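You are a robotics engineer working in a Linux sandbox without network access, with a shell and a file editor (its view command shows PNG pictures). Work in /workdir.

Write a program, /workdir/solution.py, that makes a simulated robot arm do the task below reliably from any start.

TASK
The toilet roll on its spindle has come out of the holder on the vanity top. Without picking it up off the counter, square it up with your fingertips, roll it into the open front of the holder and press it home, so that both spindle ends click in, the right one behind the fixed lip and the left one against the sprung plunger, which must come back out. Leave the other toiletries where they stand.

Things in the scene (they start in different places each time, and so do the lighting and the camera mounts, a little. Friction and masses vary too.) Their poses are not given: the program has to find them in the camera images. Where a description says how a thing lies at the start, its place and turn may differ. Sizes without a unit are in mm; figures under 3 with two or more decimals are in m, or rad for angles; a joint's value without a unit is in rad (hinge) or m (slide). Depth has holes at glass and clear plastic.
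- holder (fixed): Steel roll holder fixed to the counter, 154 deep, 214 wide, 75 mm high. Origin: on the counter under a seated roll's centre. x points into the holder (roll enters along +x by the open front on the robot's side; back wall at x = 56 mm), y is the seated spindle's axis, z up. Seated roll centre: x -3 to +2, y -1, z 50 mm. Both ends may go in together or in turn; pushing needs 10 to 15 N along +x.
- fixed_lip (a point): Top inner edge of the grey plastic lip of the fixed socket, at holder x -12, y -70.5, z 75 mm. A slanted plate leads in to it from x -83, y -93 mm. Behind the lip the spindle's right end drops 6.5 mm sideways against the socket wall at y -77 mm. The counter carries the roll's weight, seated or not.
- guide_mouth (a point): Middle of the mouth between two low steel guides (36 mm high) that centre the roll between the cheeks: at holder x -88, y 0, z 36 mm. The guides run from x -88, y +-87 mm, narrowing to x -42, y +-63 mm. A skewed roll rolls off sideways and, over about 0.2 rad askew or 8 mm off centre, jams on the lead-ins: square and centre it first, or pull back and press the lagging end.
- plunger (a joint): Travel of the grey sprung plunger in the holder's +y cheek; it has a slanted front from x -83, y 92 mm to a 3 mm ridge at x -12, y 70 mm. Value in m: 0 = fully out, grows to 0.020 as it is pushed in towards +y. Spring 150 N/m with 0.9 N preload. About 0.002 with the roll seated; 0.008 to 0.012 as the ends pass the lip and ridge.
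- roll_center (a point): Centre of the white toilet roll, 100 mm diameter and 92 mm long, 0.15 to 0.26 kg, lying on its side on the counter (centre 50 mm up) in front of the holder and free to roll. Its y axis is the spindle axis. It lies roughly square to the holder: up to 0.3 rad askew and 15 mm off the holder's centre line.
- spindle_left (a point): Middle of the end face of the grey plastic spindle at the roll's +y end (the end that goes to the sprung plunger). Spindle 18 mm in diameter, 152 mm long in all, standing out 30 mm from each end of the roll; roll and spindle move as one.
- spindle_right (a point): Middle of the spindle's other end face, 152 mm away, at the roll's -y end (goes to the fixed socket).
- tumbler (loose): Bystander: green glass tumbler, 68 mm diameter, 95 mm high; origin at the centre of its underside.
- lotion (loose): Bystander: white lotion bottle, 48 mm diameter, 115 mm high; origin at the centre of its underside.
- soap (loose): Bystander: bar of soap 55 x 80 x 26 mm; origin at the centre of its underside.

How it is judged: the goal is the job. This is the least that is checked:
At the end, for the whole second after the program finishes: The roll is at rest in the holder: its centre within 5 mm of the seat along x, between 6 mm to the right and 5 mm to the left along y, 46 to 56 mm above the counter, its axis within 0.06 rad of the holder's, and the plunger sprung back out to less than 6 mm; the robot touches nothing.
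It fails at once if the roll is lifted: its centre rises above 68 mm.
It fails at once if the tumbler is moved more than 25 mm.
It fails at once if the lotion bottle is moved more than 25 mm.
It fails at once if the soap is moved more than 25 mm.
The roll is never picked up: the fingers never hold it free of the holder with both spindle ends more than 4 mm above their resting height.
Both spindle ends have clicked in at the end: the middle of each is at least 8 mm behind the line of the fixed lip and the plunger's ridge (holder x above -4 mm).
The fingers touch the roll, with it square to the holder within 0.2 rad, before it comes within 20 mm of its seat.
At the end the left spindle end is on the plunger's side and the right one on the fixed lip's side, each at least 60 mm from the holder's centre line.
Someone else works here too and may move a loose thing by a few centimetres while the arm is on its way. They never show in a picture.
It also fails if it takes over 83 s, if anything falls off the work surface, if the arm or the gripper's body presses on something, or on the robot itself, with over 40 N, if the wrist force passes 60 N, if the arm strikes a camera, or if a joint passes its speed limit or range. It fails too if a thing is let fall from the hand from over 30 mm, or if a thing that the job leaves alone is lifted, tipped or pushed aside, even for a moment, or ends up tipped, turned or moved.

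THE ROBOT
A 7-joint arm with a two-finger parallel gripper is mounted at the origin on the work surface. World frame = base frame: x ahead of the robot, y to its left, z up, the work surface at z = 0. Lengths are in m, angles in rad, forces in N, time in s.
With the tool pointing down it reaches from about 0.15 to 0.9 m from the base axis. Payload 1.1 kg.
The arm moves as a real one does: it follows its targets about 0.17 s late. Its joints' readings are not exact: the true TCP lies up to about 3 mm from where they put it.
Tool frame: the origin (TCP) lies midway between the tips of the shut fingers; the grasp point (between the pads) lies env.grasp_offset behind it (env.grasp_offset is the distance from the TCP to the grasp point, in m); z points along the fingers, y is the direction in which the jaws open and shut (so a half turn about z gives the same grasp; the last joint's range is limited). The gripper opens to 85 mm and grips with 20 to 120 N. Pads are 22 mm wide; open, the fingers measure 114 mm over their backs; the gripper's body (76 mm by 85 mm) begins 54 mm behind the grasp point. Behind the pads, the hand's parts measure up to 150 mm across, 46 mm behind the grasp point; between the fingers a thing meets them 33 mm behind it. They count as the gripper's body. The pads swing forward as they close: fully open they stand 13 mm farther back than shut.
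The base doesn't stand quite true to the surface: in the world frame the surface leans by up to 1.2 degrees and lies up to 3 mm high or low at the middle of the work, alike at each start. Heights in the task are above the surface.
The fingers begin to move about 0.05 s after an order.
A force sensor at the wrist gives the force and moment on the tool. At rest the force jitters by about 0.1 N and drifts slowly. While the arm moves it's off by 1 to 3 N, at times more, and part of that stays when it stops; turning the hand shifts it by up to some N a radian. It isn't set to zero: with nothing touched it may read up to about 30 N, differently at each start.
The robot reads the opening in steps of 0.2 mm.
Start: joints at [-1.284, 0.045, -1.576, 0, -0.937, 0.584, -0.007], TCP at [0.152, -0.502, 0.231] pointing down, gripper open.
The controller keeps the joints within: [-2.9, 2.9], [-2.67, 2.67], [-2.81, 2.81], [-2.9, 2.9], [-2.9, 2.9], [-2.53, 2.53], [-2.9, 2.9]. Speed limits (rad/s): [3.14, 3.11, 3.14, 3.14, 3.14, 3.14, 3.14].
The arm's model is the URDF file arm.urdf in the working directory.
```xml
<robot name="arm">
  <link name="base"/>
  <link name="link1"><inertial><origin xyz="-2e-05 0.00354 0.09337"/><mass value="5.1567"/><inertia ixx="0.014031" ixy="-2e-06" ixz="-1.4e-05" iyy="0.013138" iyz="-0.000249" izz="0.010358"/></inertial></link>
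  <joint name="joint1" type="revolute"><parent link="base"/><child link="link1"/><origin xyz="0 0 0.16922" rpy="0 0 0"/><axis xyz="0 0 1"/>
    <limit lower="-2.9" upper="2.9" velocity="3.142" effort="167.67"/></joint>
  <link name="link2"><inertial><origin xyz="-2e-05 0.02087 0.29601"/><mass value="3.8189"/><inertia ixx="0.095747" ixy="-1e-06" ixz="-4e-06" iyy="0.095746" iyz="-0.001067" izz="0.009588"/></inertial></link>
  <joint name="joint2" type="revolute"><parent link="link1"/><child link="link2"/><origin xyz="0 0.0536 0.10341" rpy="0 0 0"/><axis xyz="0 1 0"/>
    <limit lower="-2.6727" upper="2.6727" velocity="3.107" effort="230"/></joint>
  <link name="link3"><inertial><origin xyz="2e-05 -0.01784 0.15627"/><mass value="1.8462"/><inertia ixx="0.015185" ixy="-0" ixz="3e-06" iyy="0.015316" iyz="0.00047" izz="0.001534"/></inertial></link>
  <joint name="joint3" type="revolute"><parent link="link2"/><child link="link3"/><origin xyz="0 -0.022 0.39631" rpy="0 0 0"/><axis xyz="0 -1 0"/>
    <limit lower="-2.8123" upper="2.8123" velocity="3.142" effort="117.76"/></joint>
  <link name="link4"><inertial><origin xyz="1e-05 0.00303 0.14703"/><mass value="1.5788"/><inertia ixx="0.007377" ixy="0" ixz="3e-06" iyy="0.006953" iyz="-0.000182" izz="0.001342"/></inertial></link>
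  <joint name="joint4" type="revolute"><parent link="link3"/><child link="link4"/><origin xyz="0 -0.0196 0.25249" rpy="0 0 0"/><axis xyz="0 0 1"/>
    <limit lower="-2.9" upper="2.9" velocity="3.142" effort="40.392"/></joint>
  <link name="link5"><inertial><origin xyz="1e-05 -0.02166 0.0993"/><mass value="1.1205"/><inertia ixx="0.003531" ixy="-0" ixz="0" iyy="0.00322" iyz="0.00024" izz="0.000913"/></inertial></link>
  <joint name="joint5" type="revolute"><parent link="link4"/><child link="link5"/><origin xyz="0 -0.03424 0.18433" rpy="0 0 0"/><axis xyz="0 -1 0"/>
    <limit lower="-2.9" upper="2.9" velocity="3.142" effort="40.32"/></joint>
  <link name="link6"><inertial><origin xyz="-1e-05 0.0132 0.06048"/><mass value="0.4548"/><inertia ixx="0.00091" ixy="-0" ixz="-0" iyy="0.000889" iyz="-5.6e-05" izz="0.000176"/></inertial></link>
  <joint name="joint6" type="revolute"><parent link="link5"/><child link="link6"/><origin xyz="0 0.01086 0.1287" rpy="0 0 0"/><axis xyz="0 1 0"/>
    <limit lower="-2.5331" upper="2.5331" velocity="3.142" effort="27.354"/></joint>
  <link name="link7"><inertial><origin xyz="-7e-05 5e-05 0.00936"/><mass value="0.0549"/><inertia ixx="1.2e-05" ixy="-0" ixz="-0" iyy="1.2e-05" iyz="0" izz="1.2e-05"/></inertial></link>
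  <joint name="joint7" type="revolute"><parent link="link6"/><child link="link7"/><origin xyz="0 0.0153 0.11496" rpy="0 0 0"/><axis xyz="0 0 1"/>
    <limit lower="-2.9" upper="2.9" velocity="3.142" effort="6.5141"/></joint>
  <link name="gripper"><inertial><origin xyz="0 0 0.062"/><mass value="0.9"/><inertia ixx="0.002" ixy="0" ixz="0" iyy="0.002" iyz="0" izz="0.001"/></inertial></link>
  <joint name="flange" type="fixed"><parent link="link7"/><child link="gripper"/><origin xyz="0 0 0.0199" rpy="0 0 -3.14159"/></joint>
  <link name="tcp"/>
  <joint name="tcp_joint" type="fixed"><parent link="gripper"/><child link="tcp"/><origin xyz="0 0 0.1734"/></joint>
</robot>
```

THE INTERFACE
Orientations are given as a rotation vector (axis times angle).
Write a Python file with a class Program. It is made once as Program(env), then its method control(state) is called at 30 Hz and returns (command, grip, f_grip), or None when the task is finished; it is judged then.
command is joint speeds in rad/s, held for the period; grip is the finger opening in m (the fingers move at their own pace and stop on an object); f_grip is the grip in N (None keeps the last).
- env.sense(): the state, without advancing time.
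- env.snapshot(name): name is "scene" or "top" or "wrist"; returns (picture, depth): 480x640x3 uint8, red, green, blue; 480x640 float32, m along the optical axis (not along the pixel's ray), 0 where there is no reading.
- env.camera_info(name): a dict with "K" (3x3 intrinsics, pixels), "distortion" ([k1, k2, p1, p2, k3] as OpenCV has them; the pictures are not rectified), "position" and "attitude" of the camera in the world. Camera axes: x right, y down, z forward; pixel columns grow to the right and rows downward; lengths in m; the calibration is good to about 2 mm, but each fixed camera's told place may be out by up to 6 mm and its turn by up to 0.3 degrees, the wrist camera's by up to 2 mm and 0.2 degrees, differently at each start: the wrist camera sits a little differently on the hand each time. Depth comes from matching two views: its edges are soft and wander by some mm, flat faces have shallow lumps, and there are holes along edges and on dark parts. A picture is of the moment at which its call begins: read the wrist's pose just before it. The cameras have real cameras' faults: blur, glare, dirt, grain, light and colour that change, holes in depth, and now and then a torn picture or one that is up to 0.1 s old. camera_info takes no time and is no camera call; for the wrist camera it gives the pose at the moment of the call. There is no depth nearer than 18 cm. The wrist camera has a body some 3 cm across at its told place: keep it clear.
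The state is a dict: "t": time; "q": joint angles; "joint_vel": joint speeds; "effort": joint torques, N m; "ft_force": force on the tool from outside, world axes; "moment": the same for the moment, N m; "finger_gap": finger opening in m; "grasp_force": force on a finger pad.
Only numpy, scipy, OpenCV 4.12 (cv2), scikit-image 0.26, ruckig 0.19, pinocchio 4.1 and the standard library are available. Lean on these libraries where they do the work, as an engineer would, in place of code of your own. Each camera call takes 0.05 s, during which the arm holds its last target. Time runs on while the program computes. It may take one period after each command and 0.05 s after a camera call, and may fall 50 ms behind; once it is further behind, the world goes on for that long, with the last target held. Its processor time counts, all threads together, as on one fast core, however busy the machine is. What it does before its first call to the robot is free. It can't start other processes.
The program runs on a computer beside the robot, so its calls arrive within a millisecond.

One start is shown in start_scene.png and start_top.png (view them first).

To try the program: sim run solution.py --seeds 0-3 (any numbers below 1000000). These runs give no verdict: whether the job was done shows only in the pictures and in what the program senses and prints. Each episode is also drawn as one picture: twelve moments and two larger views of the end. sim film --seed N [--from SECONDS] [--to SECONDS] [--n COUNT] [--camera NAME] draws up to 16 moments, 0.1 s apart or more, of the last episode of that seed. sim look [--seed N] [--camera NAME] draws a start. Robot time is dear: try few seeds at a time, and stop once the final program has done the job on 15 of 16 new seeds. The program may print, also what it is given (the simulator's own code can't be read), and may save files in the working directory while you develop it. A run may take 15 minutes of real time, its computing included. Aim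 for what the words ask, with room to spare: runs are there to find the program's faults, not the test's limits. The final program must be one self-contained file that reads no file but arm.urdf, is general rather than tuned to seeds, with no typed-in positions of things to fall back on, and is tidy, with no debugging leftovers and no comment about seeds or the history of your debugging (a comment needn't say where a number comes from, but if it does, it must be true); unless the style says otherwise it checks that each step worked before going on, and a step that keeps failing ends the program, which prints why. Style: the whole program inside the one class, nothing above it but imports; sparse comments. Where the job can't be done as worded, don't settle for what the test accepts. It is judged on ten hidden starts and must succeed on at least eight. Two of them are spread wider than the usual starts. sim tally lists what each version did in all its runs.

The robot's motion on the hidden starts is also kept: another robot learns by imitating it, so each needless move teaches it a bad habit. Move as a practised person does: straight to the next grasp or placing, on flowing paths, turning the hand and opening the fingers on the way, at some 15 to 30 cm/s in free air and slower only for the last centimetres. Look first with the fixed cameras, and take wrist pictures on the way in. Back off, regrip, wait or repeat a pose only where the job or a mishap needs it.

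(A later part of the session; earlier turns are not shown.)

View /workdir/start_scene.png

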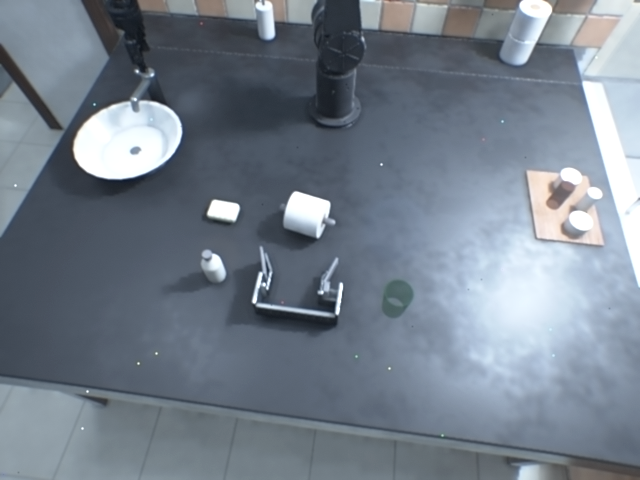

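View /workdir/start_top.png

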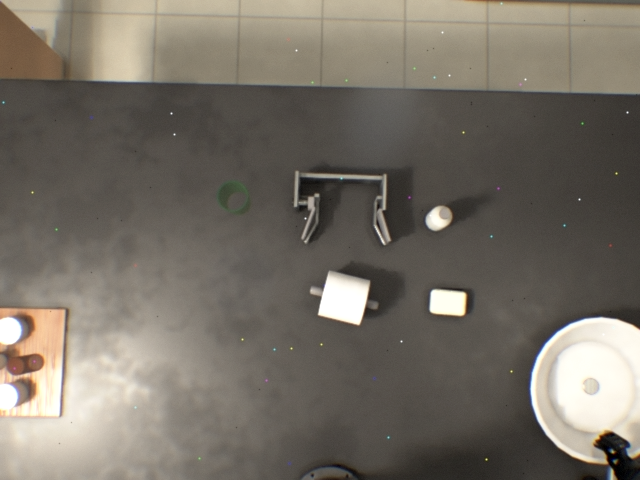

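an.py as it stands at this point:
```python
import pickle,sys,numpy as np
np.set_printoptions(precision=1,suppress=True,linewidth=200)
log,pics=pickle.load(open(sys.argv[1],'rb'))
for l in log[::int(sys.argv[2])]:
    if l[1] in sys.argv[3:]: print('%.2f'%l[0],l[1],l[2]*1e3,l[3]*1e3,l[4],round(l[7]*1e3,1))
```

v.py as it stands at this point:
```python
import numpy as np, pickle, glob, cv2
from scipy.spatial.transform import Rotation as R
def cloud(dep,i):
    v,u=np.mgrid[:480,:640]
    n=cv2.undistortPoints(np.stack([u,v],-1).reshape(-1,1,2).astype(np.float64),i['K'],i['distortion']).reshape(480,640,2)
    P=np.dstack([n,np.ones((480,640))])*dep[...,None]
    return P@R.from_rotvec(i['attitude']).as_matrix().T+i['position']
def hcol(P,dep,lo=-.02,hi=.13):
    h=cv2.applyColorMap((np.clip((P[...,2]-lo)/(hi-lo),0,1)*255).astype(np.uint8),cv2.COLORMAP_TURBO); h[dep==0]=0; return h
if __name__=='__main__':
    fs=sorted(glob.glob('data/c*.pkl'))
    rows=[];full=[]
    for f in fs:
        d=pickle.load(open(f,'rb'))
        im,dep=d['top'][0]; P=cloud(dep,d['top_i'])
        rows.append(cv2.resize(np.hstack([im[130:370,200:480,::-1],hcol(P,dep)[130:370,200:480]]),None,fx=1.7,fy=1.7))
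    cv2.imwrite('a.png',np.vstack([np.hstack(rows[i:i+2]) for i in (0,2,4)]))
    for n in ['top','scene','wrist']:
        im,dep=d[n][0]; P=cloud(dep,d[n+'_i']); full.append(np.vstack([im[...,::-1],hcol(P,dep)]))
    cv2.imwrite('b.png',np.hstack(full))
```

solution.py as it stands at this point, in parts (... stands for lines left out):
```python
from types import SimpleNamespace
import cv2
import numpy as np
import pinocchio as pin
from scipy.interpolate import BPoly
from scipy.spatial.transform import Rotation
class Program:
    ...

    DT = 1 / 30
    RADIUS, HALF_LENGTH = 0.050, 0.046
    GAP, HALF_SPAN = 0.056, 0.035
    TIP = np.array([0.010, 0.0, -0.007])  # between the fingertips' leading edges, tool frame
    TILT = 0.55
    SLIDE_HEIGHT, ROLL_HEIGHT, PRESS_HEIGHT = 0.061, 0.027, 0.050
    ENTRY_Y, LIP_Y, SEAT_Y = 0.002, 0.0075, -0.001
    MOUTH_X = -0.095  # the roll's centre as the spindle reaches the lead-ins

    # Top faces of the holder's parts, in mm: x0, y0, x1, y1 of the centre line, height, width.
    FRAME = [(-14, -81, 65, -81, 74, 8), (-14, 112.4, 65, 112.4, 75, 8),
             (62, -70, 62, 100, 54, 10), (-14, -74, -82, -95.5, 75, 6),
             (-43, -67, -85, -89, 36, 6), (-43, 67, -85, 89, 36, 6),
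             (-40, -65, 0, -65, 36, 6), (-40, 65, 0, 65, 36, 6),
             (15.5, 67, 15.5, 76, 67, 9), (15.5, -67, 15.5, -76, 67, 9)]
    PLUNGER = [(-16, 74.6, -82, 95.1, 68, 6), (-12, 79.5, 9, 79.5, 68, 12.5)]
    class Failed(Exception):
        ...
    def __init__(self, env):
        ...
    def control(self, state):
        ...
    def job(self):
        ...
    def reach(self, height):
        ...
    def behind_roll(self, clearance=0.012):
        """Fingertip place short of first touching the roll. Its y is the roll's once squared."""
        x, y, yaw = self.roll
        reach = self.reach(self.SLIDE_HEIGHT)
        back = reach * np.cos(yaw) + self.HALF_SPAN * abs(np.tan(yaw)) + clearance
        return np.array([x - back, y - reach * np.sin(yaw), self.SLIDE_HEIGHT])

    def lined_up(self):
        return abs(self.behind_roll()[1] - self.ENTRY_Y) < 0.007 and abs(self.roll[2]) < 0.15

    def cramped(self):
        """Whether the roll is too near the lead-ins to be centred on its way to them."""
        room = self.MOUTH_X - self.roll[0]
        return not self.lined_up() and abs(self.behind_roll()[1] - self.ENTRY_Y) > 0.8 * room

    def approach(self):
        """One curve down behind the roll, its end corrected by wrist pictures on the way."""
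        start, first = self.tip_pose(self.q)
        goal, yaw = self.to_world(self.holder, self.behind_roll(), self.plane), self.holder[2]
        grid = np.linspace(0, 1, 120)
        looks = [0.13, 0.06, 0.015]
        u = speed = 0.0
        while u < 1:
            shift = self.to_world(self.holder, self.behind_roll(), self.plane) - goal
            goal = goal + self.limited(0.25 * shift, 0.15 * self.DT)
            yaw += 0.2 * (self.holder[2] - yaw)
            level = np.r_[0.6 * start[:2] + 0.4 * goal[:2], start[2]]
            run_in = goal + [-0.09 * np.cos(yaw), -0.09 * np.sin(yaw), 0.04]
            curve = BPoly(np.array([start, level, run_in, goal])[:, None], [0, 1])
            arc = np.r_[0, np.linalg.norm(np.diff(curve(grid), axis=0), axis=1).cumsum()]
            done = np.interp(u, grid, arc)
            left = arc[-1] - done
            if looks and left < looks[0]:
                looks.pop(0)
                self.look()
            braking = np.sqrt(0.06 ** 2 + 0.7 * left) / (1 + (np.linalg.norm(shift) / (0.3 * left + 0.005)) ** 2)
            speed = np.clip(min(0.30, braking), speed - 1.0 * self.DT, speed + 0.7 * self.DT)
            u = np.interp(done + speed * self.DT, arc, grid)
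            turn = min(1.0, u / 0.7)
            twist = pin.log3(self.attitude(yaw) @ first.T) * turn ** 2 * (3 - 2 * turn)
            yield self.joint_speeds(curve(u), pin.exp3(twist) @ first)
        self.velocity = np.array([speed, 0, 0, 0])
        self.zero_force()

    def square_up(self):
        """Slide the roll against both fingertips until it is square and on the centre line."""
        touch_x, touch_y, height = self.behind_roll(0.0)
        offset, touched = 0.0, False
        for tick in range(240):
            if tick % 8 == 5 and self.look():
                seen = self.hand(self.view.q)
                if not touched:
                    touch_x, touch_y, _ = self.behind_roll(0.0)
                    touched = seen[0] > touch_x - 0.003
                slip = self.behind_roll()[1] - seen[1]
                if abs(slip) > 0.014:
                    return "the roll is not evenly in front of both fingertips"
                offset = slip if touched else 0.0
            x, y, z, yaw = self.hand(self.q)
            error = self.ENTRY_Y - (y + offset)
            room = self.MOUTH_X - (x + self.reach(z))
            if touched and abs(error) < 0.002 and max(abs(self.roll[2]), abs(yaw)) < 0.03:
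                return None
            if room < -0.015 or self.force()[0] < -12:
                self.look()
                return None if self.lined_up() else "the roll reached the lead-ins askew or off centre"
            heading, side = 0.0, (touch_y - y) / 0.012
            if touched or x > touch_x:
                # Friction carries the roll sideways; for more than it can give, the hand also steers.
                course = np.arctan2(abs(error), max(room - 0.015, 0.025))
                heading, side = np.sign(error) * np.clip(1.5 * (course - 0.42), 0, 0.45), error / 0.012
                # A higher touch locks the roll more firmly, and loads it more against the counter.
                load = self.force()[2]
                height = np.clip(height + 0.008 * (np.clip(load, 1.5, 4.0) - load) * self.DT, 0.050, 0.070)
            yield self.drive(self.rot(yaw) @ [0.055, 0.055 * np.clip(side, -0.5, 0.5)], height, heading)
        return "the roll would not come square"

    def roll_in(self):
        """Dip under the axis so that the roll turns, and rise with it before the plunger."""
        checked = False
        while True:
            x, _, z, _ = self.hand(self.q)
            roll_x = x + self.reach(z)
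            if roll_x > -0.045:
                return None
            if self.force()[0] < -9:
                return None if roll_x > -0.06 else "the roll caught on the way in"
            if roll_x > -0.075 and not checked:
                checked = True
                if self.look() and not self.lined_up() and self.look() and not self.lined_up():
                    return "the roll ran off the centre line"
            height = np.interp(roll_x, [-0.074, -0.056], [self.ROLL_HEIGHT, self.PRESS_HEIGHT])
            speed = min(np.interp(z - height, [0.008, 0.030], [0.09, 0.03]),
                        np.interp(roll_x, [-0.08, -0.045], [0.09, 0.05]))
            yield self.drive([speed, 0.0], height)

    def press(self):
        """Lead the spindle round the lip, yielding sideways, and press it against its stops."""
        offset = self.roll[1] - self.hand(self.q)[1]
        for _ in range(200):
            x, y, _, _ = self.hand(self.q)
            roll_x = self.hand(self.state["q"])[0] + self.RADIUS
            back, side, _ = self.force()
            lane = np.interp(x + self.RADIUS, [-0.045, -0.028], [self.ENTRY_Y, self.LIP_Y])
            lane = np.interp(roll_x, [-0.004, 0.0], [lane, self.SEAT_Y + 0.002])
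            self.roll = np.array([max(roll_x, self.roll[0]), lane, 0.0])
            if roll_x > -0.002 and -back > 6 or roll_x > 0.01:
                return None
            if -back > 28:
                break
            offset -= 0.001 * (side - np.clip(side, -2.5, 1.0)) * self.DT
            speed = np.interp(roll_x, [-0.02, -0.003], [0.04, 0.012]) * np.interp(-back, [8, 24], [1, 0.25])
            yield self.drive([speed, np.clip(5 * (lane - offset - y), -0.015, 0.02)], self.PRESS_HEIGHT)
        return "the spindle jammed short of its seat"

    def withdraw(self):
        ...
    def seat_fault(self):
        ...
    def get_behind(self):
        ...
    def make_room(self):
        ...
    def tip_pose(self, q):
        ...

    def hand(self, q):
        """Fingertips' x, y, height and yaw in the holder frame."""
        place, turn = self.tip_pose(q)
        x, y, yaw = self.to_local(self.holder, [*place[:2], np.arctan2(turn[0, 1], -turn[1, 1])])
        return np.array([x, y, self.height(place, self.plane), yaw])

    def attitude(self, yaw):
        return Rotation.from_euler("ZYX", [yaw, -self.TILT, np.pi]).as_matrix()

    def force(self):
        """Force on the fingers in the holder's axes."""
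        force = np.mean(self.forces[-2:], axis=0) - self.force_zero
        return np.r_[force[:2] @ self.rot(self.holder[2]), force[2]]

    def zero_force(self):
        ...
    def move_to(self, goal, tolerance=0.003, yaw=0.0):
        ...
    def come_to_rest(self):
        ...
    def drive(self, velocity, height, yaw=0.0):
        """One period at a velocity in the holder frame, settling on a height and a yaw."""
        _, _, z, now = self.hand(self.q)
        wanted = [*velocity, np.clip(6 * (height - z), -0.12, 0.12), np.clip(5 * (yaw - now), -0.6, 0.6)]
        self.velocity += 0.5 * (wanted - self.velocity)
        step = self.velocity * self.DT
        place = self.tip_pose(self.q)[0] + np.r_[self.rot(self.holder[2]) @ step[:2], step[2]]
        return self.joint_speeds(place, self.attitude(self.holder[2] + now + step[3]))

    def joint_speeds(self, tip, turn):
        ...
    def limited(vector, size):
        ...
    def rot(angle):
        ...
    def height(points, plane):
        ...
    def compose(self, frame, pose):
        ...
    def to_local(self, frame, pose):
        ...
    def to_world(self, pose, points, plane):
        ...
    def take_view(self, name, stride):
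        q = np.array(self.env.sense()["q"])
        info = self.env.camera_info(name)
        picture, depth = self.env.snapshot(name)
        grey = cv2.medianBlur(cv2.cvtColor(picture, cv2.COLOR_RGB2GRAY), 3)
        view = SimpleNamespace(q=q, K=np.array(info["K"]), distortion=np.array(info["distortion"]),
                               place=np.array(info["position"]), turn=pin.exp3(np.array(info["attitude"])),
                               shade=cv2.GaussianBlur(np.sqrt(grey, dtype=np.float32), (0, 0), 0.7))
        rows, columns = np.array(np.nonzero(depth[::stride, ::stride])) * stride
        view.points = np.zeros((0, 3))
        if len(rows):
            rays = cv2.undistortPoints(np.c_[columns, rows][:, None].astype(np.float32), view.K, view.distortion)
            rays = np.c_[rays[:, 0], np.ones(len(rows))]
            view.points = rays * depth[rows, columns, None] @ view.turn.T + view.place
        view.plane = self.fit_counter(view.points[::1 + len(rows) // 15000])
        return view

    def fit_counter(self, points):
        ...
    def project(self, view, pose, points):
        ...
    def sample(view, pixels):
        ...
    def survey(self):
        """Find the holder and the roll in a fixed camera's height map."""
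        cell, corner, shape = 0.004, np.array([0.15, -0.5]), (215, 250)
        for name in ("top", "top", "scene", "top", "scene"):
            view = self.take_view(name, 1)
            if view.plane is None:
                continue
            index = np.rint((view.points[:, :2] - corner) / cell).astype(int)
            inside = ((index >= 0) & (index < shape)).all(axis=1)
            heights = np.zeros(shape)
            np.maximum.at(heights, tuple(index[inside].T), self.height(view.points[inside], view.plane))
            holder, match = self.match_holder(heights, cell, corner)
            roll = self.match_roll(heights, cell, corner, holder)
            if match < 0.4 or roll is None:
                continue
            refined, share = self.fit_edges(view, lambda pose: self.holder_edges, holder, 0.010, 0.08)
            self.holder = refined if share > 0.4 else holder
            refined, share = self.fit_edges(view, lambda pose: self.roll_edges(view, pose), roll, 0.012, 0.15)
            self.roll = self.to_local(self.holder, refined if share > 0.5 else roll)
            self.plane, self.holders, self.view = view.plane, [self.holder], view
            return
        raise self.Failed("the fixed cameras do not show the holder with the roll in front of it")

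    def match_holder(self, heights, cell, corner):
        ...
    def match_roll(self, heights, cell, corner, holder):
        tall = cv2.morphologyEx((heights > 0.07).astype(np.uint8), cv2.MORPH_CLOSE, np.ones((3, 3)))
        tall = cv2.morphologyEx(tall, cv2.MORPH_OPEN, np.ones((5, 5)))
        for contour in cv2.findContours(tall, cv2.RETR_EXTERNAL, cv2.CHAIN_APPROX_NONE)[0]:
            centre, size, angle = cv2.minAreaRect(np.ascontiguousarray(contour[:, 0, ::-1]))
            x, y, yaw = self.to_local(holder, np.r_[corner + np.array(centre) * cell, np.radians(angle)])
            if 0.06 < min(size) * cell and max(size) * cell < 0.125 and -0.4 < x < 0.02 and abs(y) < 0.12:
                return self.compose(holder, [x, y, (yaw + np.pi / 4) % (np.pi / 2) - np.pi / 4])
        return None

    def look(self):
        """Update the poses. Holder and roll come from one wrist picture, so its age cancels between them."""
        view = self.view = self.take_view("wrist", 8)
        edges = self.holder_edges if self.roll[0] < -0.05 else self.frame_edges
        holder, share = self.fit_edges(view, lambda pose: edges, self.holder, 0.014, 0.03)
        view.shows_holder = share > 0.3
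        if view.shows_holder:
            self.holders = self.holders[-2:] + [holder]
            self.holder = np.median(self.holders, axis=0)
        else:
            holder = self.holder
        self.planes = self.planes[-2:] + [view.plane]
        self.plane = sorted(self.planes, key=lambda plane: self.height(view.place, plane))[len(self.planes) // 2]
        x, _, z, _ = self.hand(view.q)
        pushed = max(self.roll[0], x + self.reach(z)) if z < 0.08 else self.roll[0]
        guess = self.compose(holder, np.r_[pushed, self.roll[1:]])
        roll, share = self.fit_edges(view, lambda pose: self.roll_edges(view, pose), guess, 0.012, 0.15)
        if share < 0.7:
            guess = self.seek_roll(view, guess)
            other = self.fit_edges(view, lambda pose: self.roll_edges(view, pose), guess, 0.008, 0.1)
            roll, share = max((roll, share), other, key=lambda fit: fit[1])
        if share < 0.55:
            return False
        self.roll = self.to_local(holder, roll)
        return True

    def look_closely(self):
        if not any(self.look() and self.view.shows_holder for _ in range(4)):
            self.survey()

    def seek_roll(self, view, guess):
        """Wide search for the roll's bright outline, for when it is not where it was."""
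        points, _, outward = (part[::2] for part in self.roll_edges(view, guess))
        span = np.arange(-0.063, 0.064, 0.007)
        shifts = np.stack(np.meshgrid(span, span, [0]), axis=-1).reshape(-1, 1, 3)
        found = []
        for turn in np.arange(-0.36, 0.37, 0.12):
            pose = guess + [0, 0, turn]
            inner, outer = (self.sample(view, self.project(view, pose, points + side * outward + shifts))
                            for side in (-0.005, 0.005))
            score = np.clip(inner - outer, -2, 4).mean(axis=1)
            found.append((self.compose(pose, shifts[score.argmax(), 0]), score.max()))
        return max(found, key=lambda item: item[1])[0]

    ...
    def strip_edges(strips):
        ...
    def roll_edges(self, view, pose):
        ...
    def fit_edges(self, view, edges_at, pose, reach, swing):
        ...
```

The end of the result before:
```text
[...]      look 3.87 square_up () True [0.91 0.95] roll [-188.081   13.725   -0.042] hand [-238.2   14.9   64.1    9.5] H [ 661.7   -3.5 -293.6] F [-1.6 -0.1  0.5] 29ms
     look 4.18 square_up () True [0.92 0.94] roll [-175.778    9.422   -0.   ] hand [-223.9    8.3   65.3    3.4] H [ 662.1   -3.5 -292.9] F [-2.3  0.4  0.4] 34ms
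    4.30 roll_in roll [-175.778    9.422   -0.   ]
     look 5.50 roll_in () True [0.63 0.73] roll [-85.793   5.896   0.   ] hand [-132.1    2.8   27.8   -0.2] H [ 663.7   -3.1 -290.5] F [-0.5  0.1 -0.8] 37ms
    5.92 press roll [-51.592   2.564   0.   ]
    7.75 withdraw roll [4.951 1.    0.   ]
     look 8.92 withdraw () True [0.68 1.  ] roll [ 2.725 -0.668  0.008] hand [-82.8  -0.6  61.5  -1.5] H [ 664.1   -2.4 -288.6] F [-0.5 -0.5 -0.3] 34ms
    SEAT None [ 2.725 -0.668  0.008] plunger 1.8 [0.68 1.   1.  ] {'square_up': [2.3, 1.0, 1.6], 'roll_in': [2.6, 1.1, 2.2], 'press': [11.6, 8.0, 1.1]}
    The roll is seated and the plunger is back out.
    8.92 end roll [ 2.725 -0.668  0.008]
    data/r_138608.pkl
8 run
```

```bash
cd /workdir; python an.py data/r_137254.pkl 2 press; python an.py data/r_137574.pkl 3 press; python an.py data/r_136883.pkl 3 press
python - <<'E'
import pickle,numpy as np,cv2
np.set_printoptions(precision=2,suppress=True,linewidth=200)
log,pics=pickle.load(open('data/r_138608.pkl','rb'))
cv2.imwrite('a.png',np.hstack([cv2.resize(pics[0][1][130:370,180:500,::-1],None,fx=2,fy=2),pics[1][1][...,::-1],pics[3][1][...,::-1]]))
for a,b in zip(log[:90:4],log[4::4]): print('%.2f'%a[0],a[5],a[6],np.linalg.norm(b[6]-a[6])/(b[0]-a[0]))
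E
```

View /workdir/a.png

```text
5.78 press [-92.7   5.   46.    0.2] [-103.1    7.    34.7    3.9] [ 0.2 -0.3 -0.5] 56.1
5.85 press [-89.8   4.9  48.    0.1] [-98.6   7.3  39.1   3.4] [ 0.4 -0.8 -0.1] 56.1
5.92 press [-87.1   5.1  49.    0.1] [-94.5   7.6  43.1   3.1] [ 0.1 -0.   0.4] 56.1
5.98 press [-84.4   5.5  49.6   0. ] [-91.    7.6  46.4   2.8] [-0.7 -0.3  0.2] 56.1
6.05 press [-81.8   6.1  49.8   0. ] [-88.    7.4  48.8   2.5] [-1.2 -0.5  0.8] 56.1
6.12 press [-79.1   6.8  49.9   0. ] [-85.5   7.2  50.    1.9] [-1.4 -1.   0.7] 56.1
6.18 press [-76.4   7.6  49.9   0. ] [-83.2   6.9  50.4   1. ] [-2.1 -1.9  1.3] 56.1
6.25 press [-73.8   8.2  49.9   0. ] [-80.9   7.2  50.4   0.6] [-3.4 -0.6  1.1] 56.1
6.32 press [-71.1   8.7  49.9   0. ] [-78.6   7.7  50.3   0.4] [-4.   0.6  0.7] 56.1
6.38 press [-68.4   9.   49.9   0. ] [-76.3   8.3  50.    0.2] [-5.5  2.3  0.7] 56.1
6.45 press [-65.8   9.3  49.9   0. ] [-74.    8.9  49.8   0.2] [-7.   3.6  0.9] 56.1
6.52 press [-63.1   9.5  49.9   0. ] [-71.6   9.6  49.7   0.4] [-7.7  4.4  0.8] 56.1
6.58 press [-60.5   9.7  49.9   0. ] [-69.1  10.3  49.6   0.7] [-9.3  5.7  0.5] 56.1
6.65 press [-58.3   9.9  49.9   0. ] [-67.   10.9  49.1  -0.3] [-13.    8.2   0.1] 56.1
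6.72 press [-56.6  10.2  50.    0. ] [-65.2  11.8  48.5  -1.1] [-16.   11.2   0.1] 56.1
6.78 press [-55.4  10.7  50.    0. ] [-63.3  13.   48.1  -1. ] [-18.7  14.6  -0.1] 56.1
6.85 press [-54.4  11.3  50.    0. ] [-61.5  14.3  48.   -0.2] [-19.6  17.1  -0.3] 56.1
6.92 press [-53.6  12.1  50.    0. ] [-59.3  16.1  48.5   1.5] [-17.7  19.5  -0.6] 56.1
6.98 press [-52.9  13.   50.    0. ] [-57.9  17.   48.7   1.6] [-20.7  18.9  -0.3] 56.1
7.05 press [-52.4  14.   50.    0. ] [-57.6  17.3  48.    1. ] [-22.9  16.5   0.2] 56.1
7.12 press [-51.9  15.1  50.    0. ] [-57.1  17.4  47.6   1.3] [-18.1  14.   -1. ] 56.1
7.18 press [-51.  16.  50.   0.] [-54.6  15.9  48.9   0.8] [-0.7 -0.1 -1. ] 56.1
7.25 press [-50.2  16.4  50.    0. ] [-52.9  15.3  49.8  -0.3] [-1.  -2.1 -0.4] 56.1
7.32 press [-49.4  16.2  50.    0. ] [-52.   15.3  49.9  -1.6] [-1.9 -2.8  0.5] 56.1
7.38 press [-48.6  15.5  50.    0. ] [-51.1  15.3  49.9  -2.1] [-2.5 -2.8  1.2] 56.1
7.45 press [-47.8  14.6  50.   -0. ] [-50.2  15.4  50.1  -2.7] [-2.7 -2.8  1.1] 56.1
7.52 press [-47.   13.6  50.   -0. ] [-49.2  14.9  50.2  -2.4] [-2.7 -3.1  1.2] 56.1
7.58 press [-46.2  12.8  50.   -0. ] [-48.2  14.   50.5  -1.6] [-2.6 -2.7  1. ] 56.1
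7.65 press [-45.4  12.2  50.   -0. ] [-47.1  13.   50.8  -0.6] [-1.8 -2.   1. ] 56.1
7.72 press [-44.6  11.8  50.   -0. ] [-46.1  12.1  51.   -0.3] [-1.4 -1.9  1.3] 56.1
7.78 press [-43.8  11.5  50.   -0. ] [-45.6  11.6  50.9  -0.5] [-3.5 -1.4  1.6] 56.1
7.85 press [-43.   11.4  50.   -0. ] [-45.5  11.2  50.3  -1. ] [-5.4 -0.6  1.2] 56.1
5.71 press [-90.6   2.7  47.4  -0. ] [-99.2   6.1  38.2   4.3] [ 0.5 -0.5  0.6] 56.1
5.81 press [-86.5   2.6  49.2  -0. ] [-93.4   5.7  44.    3.1] [-0.8 -1.1  0.8] 56.1
5.91 press [-82.5   3.1  49.8  -0. ] [-88.7   5.   48.4   2.1] [-1.6 -1.   0.7] 56.1
6.01 press [-78.5   4.   49.9  -0. ] [-84.8   4.2  50.2   1.3] [-1.2 -1.2  0.6] 56.1
6.11 press [-74.5   5.   50.   -0. ] [-81.8   4.6  50.2   0.5] [-5.9  2.3  1.3] 56.1
6.21 press [-70.5   5.7  50.   -0. ] [-78.6   5.5  49.8   0.6] [-7.   4.   0.8] 56.1
6.31 press [-66.6   6.3  50.   -0. ] [-75.3   6.4  49.5   0.5] [-9.   5.2  0.8] 56.1
6.41 press [-62.9   6.8  50.   -0. ] [-72.1   7.3  48.9   0.3] [-10.5   7.5   0.4] 56.1
6.51 press [-59.7   7.3  50.   -0. ] [-69.3   8.1  48.1  -1. ] [-15.6  10.4  -0. ] 56.1
6.61 press [-57.4   8.1  50.   -0. ] [-67.2   8.8  46.9  -3. ] [-19.6  13.4  -0.2] 56.1
6.71 press [-54.9   8.9  50.   -0. ] [-62.5   8.4  48.2  -1.9] [-3.2  0.5  0.6] 56.1
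6.81 press [-52.4   9.4  50.   -0. ] [-58.1   8.6  49.7  -2.2] [-3.5  0.2  0.7] 56.1
6.91 press [-50.6   9.7  50.   -0. ] [-54.9   8.6  50.2  -1.7] [-2.  -0.4  0.8] 56.1
7.01 press [-49.2   9.2  50.   -0. ] [-51.6   9.3  50.9   0. ] [ 0.3 -0.8  0.1] 56.1
7.11 press [-48.    7.8  50.   -0. ] [-49.6   9.2  51.1   1.3] [-2.8 -0.1  1.7] 56.1
7.21 press [-46.8   6.3  50.   -0. ] [-48.3   9.   51.    1.5] [-2.8  0.8  1.8] 56.1
5.44 press [-92.1   4.1  46.3   0. ] [-101.     1.2   36.    -4.2] [ 0.5 -0.5 -0.5] 56.1
5.54 press [-87.9   5.4  48.7   0. ] [-94.3   1.3  42.9  -3.1] [-0.2 -0.1  0.2] 56.1
5.64 press [-83.9   6.9  49.6   0. ] [-88.8   1.8  48.   -2.9] [-0.  -0.5 -0.2] 56.1
5.74 press [-79.9   8.4  49.9   0. ] [-85.4   3.7  49.9  -1.9] [-1.5 -2.2  0.5] 56.1
5.84 press [-75.9   9.7  49.9   0. ] [-82.1   5.5  50.5  -1.4] [-2.5 -2.3  0.7] 56.1
5.94 press [-71.9  10.7  49.9   0. ] [-78.8   7.5  50.5  -0.9] [-2.8 -2.6  0.9] 56.1
6.04 press [-67.9  11.2  49.9   0. ] [-75.6   9.4  50.2   0.1] [-2.7 -3.1  1. ] 56.1
6.14 press [-63.9  11.5  49.9   0. ] [-72.   10.8  50.    0.8] [-3.4 -3.2  1. ] 56.1
6.24 press [-59.9  11.5  49.9   0. ] [-67.9  11.5  50.    0.6] [-2.6 -0.5  0.4] 56.1
6.34 press [-56.6  11.5  49.9   0. ] [-63.4  11.8  50.3   0.4] [-3.1 -1.2  1.1] 56.1
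6.44 press [-53.9  11.6  49.9   0. ] [-59.5  11.7  50.4   0.6] [-3.3 -1.   0.9] 56.1
6.54 press [-51.8  11.6  49.9   0. ] [-56.2  11.7  50.4   0.5] [-2.4 -0.4  1.1] 56.1
6.64 press [-50.2  11.4  50.    0. ] [-53.   11.4  50.7  -0.3] [-1.3 -0.7  0.2] 56.1
6.74 press [-48.9  10.3  50.    0. ] [-50.7  10.8  51.   -0.3] [-2.2 -2.2  0.9] 56.1
6.84 press [-47.7   8.8  50.    0. ] [-49.4  10.5  50.9  -0. ] [-2.4 -2.2  1.3] 56.1
6.94 press [-46.5   7.3  50.    0. ] [-48.2  10.2  50.7   0.7] [-2.3 -2.3  1.1] 56.1
7.04 press [-45.3   6.2  50.    0. ] [-47.7   9.8  50.2   4. ] [-4.6 -1.5  1.9] 56.1
7.14 press [-44.1   5.6  50.    0. ] [-47.6   8.8  49.3   5.1] [-5.4 -0.3  0.7] 56.1
0.00 [-1.28  0.05 -1.58  0.   -0.94  0.58 -0.01] [ 0.15 -0.51  0.24] 0.00010414553766865766
0.25 [-1.28  0.05 -1.58  0.   -0.94  0.58 -0.01] [ 0.15 -0.51  0.24] 0.037500234017388646
0.38 [-1.28  0.04 -1.58  0.   -0.95  0.57  0.  ] [ 0.16 -0.51  0.24] 0.1416192043683878
0.52 [-1.26  0.   -1.61  0.   -0.98  0.54  0.01] [ 0.16 -0.49  0.24] 0.22885720589045272
0.65 [-1.22 -0.05 -1.66  0.01 -1.03  0.48  0.02] [ 0.17 -0.46  0.24] 0.28409972867716965
0.78 [-1.18 -0.13 -1.74  0.02 -1.08  0.41  0.02] [ 0.19 -0.43  0.23] 0.29758337990335604
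0.92 [-1.14 -0.22 -1.82  0.03 -1.13  0.33 -0.  ] [ 0.2  -0.39  0.23] 0.30003192993473565
1.05 [-1.09 -0.31 -1.9   0.05 -1.18  0.25 -0.03] [ 0.21 -0.35  0.22] 0.30064938642297057
1.18 [-1.04 -0.41 -1.99  0.07 -1.22  0.17 -0.07] [ 0.22 -0.31  0.21] 0.30039347371666114
1.32 [-0.99 -0.51 -2.07  0.09 -1.26  0.1  -0.11] [ 0.23 -0.27  0.21] 0.300073242979233
1.45 [-0.92 -0.61 -2.16  0.11 -1.3   0.02 -0.15] [ 0.24 -0.24  0.2 ] 0.2999253226503469
1.58 [-0.84 -0.71 -2.24  0.12 -1.33 -0.04 -0.16] [ 0.25 -0.2   0.19] 0.31326540606848247
1.72 [-0.71 -0.8  -2.32  0.11 -1.36 -0.11 -0.13] [ 0.27 -0.16  0.17] 0.2983090968387273
1.85 [-0.52 -0.88 -2.38  0.06 -1.37 -0.18 -0.02] [ 0.28 -0.13  0.16] 0.2773345351255028
1.98 [-0.26 -0.93 -2.44 -0.05 -1.38 -0.22  0.18] [ 0.28 -0.09  0.15] 0.23941678322984794
2.12 [ 0.03 -0.95 -2.49 -0.19 -1.36 -0.22  0.44] [ 0.29 -0.06  0.14] 0.25688469984633405
2.30 [ 0.41 -0.93 -2.55 -0.37 -1.28 -0.16  0.8 ] [ 0.31 -0.02  0.12] 0.2905032433476858
2.43 [ 0.59 -0.85 -2.57 -0.46 -1.18 -0.09  1.03] [0.33 0.01 0.11] 0.32518932016360536
2.62 [ 0.73 -0.63 -2.54 -0.55 -1.02 -0.04  1.26] [0.35 0.06 0.09] 0.18838167544492185
2.75 [ 0.75 -0.52 -2.52 -0.59 -0.96 -0.03  1.33] [0.37 0.08 0.08] 0.16261285768332023
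2.93 [ 0.75 -0.39 -2.48 -0.63 -0.88 -0.03  1.4 ] [0.39 0.09 0.06] 0.094362293448417
3.07 [ 0.73 -0.34 -2.47 -0.65 -0.86 -0.04  1.41] [0.4  0.1  0.06] 0.07418747564334499
3.20 [ 0.7  -0.31 -2.46 -0.66 -0.84 -0.06  1.4 ] [0.41 0.1  0.05] 0.05948670103553049
```

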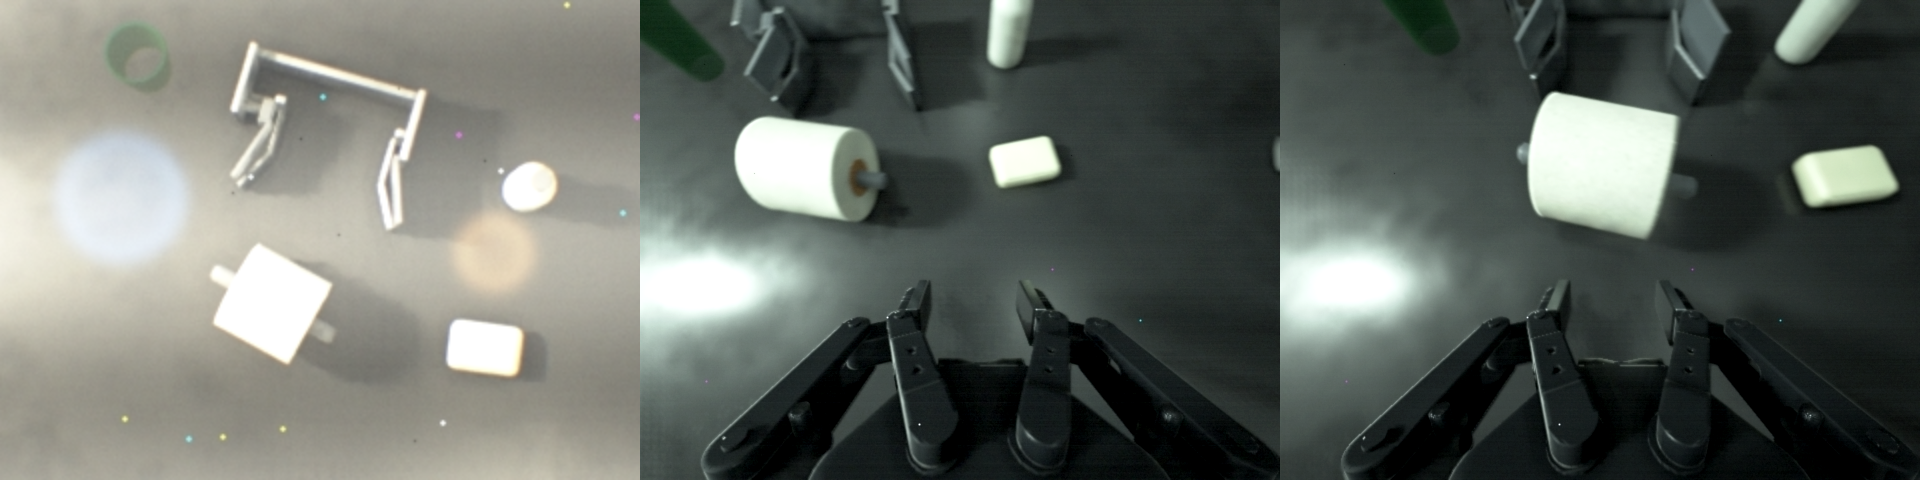

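```bash
cd /workdir; cat > ed2.py <<'E'
s=open('solution.py').read()
def rep(a,b):
    global s
    assert s.count(a)==1,a
    s=s.replace(a,b)
rep('0.002, 0.0075, -0.001\n','0.004, 0.009, -0.001\n    RIGHT_BIAS = 0.004  # the fingertips favour the right end, which meets the stiffer catch\n')
rep('''        """Fingertip place short of first touching the roll. Its y is the roll's once squared."""
        x, y, yaw = self.roll
        reach = self.reach(self.SLIDE_HEIGHT)
        back = reach * np.cos(yaw) + self.HALF_SPAN * abs(np.tan(yaw)) + clearance
        return np.array([x - back, y - reach * np.sin(yaw), self.SLIDE_HEIGHT])
''','''        """Fingertip place short of first touching the roll."""
        x, _, yaw = self.roll
        back = self.reach(self.SLIDE_HEIGHT) * np.cos(yaw) + self.HALF_SPAN * abs(np.tan(yaw)) + clearance
        return np.array([x - back, self.squared_y() - self.RIGHT_BIAS, self.SLIDE_HEIGHT])

    def squared_y(self):
        """Where the roll's centre will be once it has swung square about the fingertips."""
        return self.roll[1] - self.reach(self.SLIDE_HEIGHT) * np.sin(self.roll[2])
''')
rep('return abs(self.behind_roll()[1] - self.ENTRY_Y) < 0.007','return abs(self.squared_y() - self.ENTRY_Y) < 0.007')
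rep('abs(self.behind_roll()[1] - self.ENTRY_Y) > 0.8','abs(self.squared_y() - self.ENTRY_Y) > 0.8')
rep('offset, touched = 0.0, False','offset, touched = self.RIGHT_BIAS, False')
rep('offset = slip if touched else 0.0','offset = self.RIGHT_BIAS + (slip if touched else 0.0)')
rep('''            if touched and abs(error) < 0.002 and max(abs(self.roll[2]), abs(yaw)) < 0.03:
''','''            square = touched and self.view.shows_holder and max(abs(self.roll[2]), abs(yaw)) < 0.03
            if square and abs(error) < 0.002:
''')
rep('SimpleNamespace(q=q, K=np.array(info["K"]), distortion=np.array(info["distortion"]),','SimpleNamespace(q=q, shows_holder=False, K=np.array(info["K"]), distortion=np.array(info["distortion"]),')
rep('''            level = np.r_[0.6 * start[:2] + 0.4 * goal[:2], start[2]]
            run_in = goal + [-0.09 * np.cos(yaw), -0.09 * np.sin(yaw), 0.04]
''','''            level = np.r_[0.6 * start[:2] + 0.55 * goal[:2], start[2]]
            run_in = goal + [-0.06 * np.cos(yaw), -0.06 * np.sin(yaw), 0.035]
''')
rep('u / 0.7)','u / 0.8)')
rep('self.attitude(yaw) @','self.attitude(goal, yaw) @')
rep('self.attitude(self.holder[2] + now','self.attitude(place, self.holder[2] + now')
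rep('''    def attitude(self, yaw):
        return Rotation.from_euler("ZYX", [yaw, -self.TILT, np.pi]).as_matrix()
''','''    def attitude(self, tip, yaw):
        """Fingertips leading; more upright near the base, to keep the wrist clear of the shoulder."""
        tilt = np.interp(np.hypot(*tip[:2]), [0.22, 0.38], [0.0, self.TILT])
        return Rotation.from_euler("ZYX", [yaw, -tilt, np.pi]).as_matrix()
''')
rep('if roll_x > -0.045:','if roll_x > -0.050:')
rep('roll_x > -0.075 and','roll_x > -0.080 and')
rep('[-0.074, -0.056]','[-0.080, -0.062]')
rep('[-0.08, -0.045]','[-0.085, -0.050]')
rep('[-0.045, -0.028]','[-0.050, -0.025]')
rep('''        offset = self.roll[1] - self.hand(self.q)[1]
''','''        offset = self.roll[1] - self.hand(self.view.q)[1]
''')
rep('''            offset -= 0.001 * (side - np.clip(side, -2.5, 1.0)) * self.DT
            speed = np.interp(roll_x, [-0.02, -0.003], [0.04, 0.012]) * np.interp(-back, [8, 24], [1, 0.25])
            yield self.drive([speed, np.clip(5 * (lane - offset - y), -0.015, 0.02)], self.PRESS_HEIGHT)
''','''            give = 0.0012 * (side - np.clip(side, -3.0, 0.5))
            offset -= give * self.DT
            speed = np.interp(roll_x, [-0.02, -0.003], [0.04, 0.012])
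            speed = min(speed, np.interp(-back, [4, 10, 24], [0.04, 0.018, 0.006]))
            yield self.drive([speed, give + np.clip(5 * (lane - offset - y), -0.015, 0.02)], self.PRESS_HEIGHT)
''')
rep('''            refined, share = self.fit_edges(view, lambda pose: self.roll_edges(view, pose), roll, 0.012, 0.15)
''','''            refined, share = self.seek_roll(view, roll, 0.021)
''')
rep('''            centre, size, angle = cv2.minAreaRect(np.ascontiguousarray(contour[:, 0, ::-1]))
            x, y, yaw = self.to_local(holder, np.r_[corner + np.array(centre) * cell, np.radians(angle)])
''','''            centre, size, _ = cv2.minAreaRect(np.ascontiguousarray(contour[:, 0, ::-1]))
            roll = np.r_[corner + np.array(centre) * cell, holder[2]]
            x, y, _ = self.to_local(holder, roll)
''')
rep('return self.compose(holder, [x, y, (yaw + np.pi / 4) % (np.pi / 2) - np.pi / 4])','return roll')
rep('cv2.MORPH_CLOSE, np.ones((3, 3))','cv2.MORPH_CLOSE, np.ones((5, 5))')
rep('if 0.06 < min(size) * cell and max(size) * cell < 0.125','if 0.05 < min(size) * cell and max(size) * cell < 0.16')
rep('''            guess = self.seek_roll(view, guess)
            other = self.fit_edges(view, lambda pose: self.roll_edges(view, pose), guess, 0.008, 0.1)
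''','''            other = self.seek_roll(view, np.r_[guess[:2], holder[2]], 0.063)
''')
rep('def seek_roll(self, view, guess):','def seek_roll(self, view, guess, reach):')
rep('''outline, for when it is not where it was."""''','''outline, then the fine fit."""''')
rep('np.arange(-0.063, 0.064, 0.007)','np.arange(-reach, reach + 0.001, 0.007)')
rep('np.arange(-0.36, 0.37, 0.12)','np.linspace(-0.6, 0.6, 9)')
rep('''        return max(found, key=lambda item: item[1])[0]
''','''        best, _ = max(found, key=lambda item: item[1])
        return self.fit_edges(view, lambda pose: self.roll_edges(view, pose), best, 0.008, 0.15)
''')
open('solution.py','w').write(s)
E
python ed2.py; cat > off.py <<'E'
import solution,numpy as np,pickle,glob
np.set_printoptions(precision=3,suppress=True,linewidth=200)
for H,R in [((.66,0,-.28),(-.2,.012,-.22)),((.6,.05,-.45),(-.25,0,.3)),((.6,-.05,.45),(-.25,0,-.3)),((.7,.25,.45),(-.16,-.03,.4)),((.7,.25,-.2),(-.16,-.03,-.4)),((.72,-.22,-.45),(-.16,0,-.4)),((.7,-.22,.2),(-.16,0,-.4))]:
    s=solution.Program(None); s.q=np.array([-1.284,.045,-1.576,0,-.937,.584,-.007]); s.holder=np.array(H,float); s.roll=np.array(R,float); s.plane=np.zeros(3); s.look=lambda:0; s.forces=[np.zeros(3)]
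    L=[]
    for v in s.approach():
        s.q=s.q+v/30; p,T=s.tip_pose(s.q); w=s.data.oMi[6].translation; cl=[]
        for k in(-1,1):
            f=p+k*.035*T[:,1]; l=s.to_local(s.compose(s.holder,s.roll),f); r=np.hypot(l[0],f[2]-.05)
            cl.append(min(np.hypot(max(r-.05,0),max(abs(l[1])-.046,0)),np.hypot(max(r-.009,0),max(abs(l[1])-.076,0))))
        L.append([abs(v).max(),np.hypot(*w[:2]),s.q[2],min(cl)])
    L=np.array(L); print(len(L),'vmax %.2f'%L[:,0].max(),L[:,1:].min(0),s.q)
class Env:
    def sense(e): return {'q':np.zeros(7)}
    def camera_info(e,n): return e.d[e.n+'_i']
    def snapshot(e,n): return e.d[e.n][0]
D=[pickle.load(open(f,'rb')) for f in sorted(glob.glob('data/c*'))]
for f in sorted(glob.glob('data/r_*')):
    p=pickle.load(open(f,'rb'))[1]; D.append({'top':[p[0][1:3]],'top_i':p[0][3],'ref':p[5][7]})
for d in D:
    o=[]
    for n in('top','scene'):
        if n in d:
            e=Env(); e.d=d;e.n=n; s=solution.Program(e)
            try: s.survey(); o+=[s.holder,s.roll]
            except s.Failed: o.append('fail')
    print(*o,d.get('ref',''))
E
python off.py
```

```text
83 vmax 1.75 [ 0.209 -2.475  0.011] [ 0.708 -0.295 -2.429 -0.656 -0.928 -0.13   1.406]
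88 vmax 2.20 [ 0.168 -2.394  0.012] [ 1.096 -0.202 -2.304 -0.509 -1.178 -0.092  1.798]
56 vmax 2.20 [ 0.294 -2.282  0.01 ] [-1.157 -0.184 -2.282  0.525 -1.181 -0.06  -1.858]
88 vmax 1.00 [ 0.297 -2.248  0.012] [-0.071 -0.047 -2.185  0.501 -0.945 -0.373 -0.886]
102 vmax 1.38 [ 0.253 -2.227  0.009] [ 0.941  0.159 -2.014 -0.687 -1.005 -0.158  1.575]
73 vmax 1.14 [ 0.327 -2.251  0.009] [ 0.013 -0.065 -2.218 -0.475 -0.824 -0.288  0.818]
60 vmax 2.12 [ 0.404 -2.064  0.009] [-0.923  0.098 -2.058  0.678 -0.995 -0.144 -1.546]
[ 0.671 -0.064  0.049] [-0.205 -0.002 -0.204] [ 0.671 -0.061  0.045] [-0.21  -0.003 -0.241] 
[ 0.696 -0.061 -0.247] [-0.188  0.007 -0.264] [ 0.692 -0.057 -0.251] [-0.187  0.005 -0.268] 
[ 0.714 -0.011 -0.298] [-0.18   0.012  0.145] [ 0.713 -0.011 -0.297] [-0.183  0.01   0.115] 
[0.661 0.21  0.269] [-0.195 -0.001 -0.052] [0.672 0.205 0.27 ] [-0.197  0.001 -0.085] 
[ 0.682  0.004 -0.256] [-0.188 -0.003 -0.191] [ 0.68   0.003 -0.26 ] [-0.19  -0.006 -0.214] 
[ 0.668  0.132 -0.132] [-0.205 -0.002 -0.268] [ 0.67   0.13  -0.135] [-0.208 -0.005 -0.282] 
[ 0.679 -0.127 -0.073] [-0.174  0.004 -0.103] [-0.173  0.004 -0.095]
[ 0.699 -0.031 -0.162] [-0.198  0.011  0.195] [-0.197  0.01   0.194]
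fail [-0.178  0.011  0.251]
[ 0.638  0.058 -0.212] [-0.193 -0.01   0.212] [-0.189 -0.011  0.2  ]
[ 0.682  0.004 -0.256] [-0.188 -0.003 -0.191] [-0.185 -0.005 -0.183]
[ 0.668  0.132 -0.132] [-0.205 -0.002 -0.268] [-0.206 -0.004 -0.277]
[0.628 0.041 0.171] [-0.177 -0.003 -0.072] [-0.178 -0.004 -0.07 ]
[ 0.661 -0.002 -0.28 ] [-0.205  0.014 -0.225] [-0.202  0.012 -0.214]
```

```bash
cd /workdir; python - <<'E'
from v import *
import solution
rows=[]
for f in ['data/r_136883.pkl','data/r_138608.pkl']:
    p=pickle.load(open(f,'rb'))[1]; print([x[0] for x in p[:4]]); p=p[0]
    class Env:
        def sense(e): return {'q':np.zeros(7)}
        def camera_info(e,n): return p[3]
        def snapshot(e,n): return p[1:3]
    class P(solution.Program):
        def match_holder(s,h,*a): s.h=h; r=super().match_holder(h,*a); print(r); return r
        def fit_edges(s,*a): r=super().fit_edges(*a); print(r); return r
    s=P(Env())
    try:s.survey()
    except s.Failed: pass
    t=cv2.morphologyEx((s.h>.07).astype(np.uint8),cv2.MORPH_CLOSE,np.ones((5,5)))
    rows.append(np.hstack([p[1][...,::-1],hcol(cloud(p[2],p[3]),p[2]),cv2.resize(np.dstack([t,t,(s.h>.07).astype(np.uint8)])[::-1,::-1]*255,(558,480))]))
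cv2.imwrite('a.png',np.vstack(rows))
E
```

View /workdir/a.png

```text
['top', 'top', 'wrist', 'wrist']
(array([ 0.658, -0.008,  0.15 ]), 0.6792043447494507)
(array([ 0.658, -0.008,  0.15 ]), 0.6792043447494507)
(array([ 0.658, -0.008,  0.15 ]), 0.6792043447494507)
(array([ 0.658, -0.008,  0.15 ]), 0.6792043447494507)
(array([ 0.658, -0.008,  0.15 ]), 0.6792043447494507)
['top', 'wrist', 'wrist', 'wrist']
(array([ 0.662,  0.   , -0.25 ]), 0.7181869149208069)
(array([ 0.66069356, -0.00223751, -0.28016023]), np.float64(0.8953488372093024))
(array([ 0.46770663,  0.0675644 , -0.50469057]), np.float64(0.96875))
```

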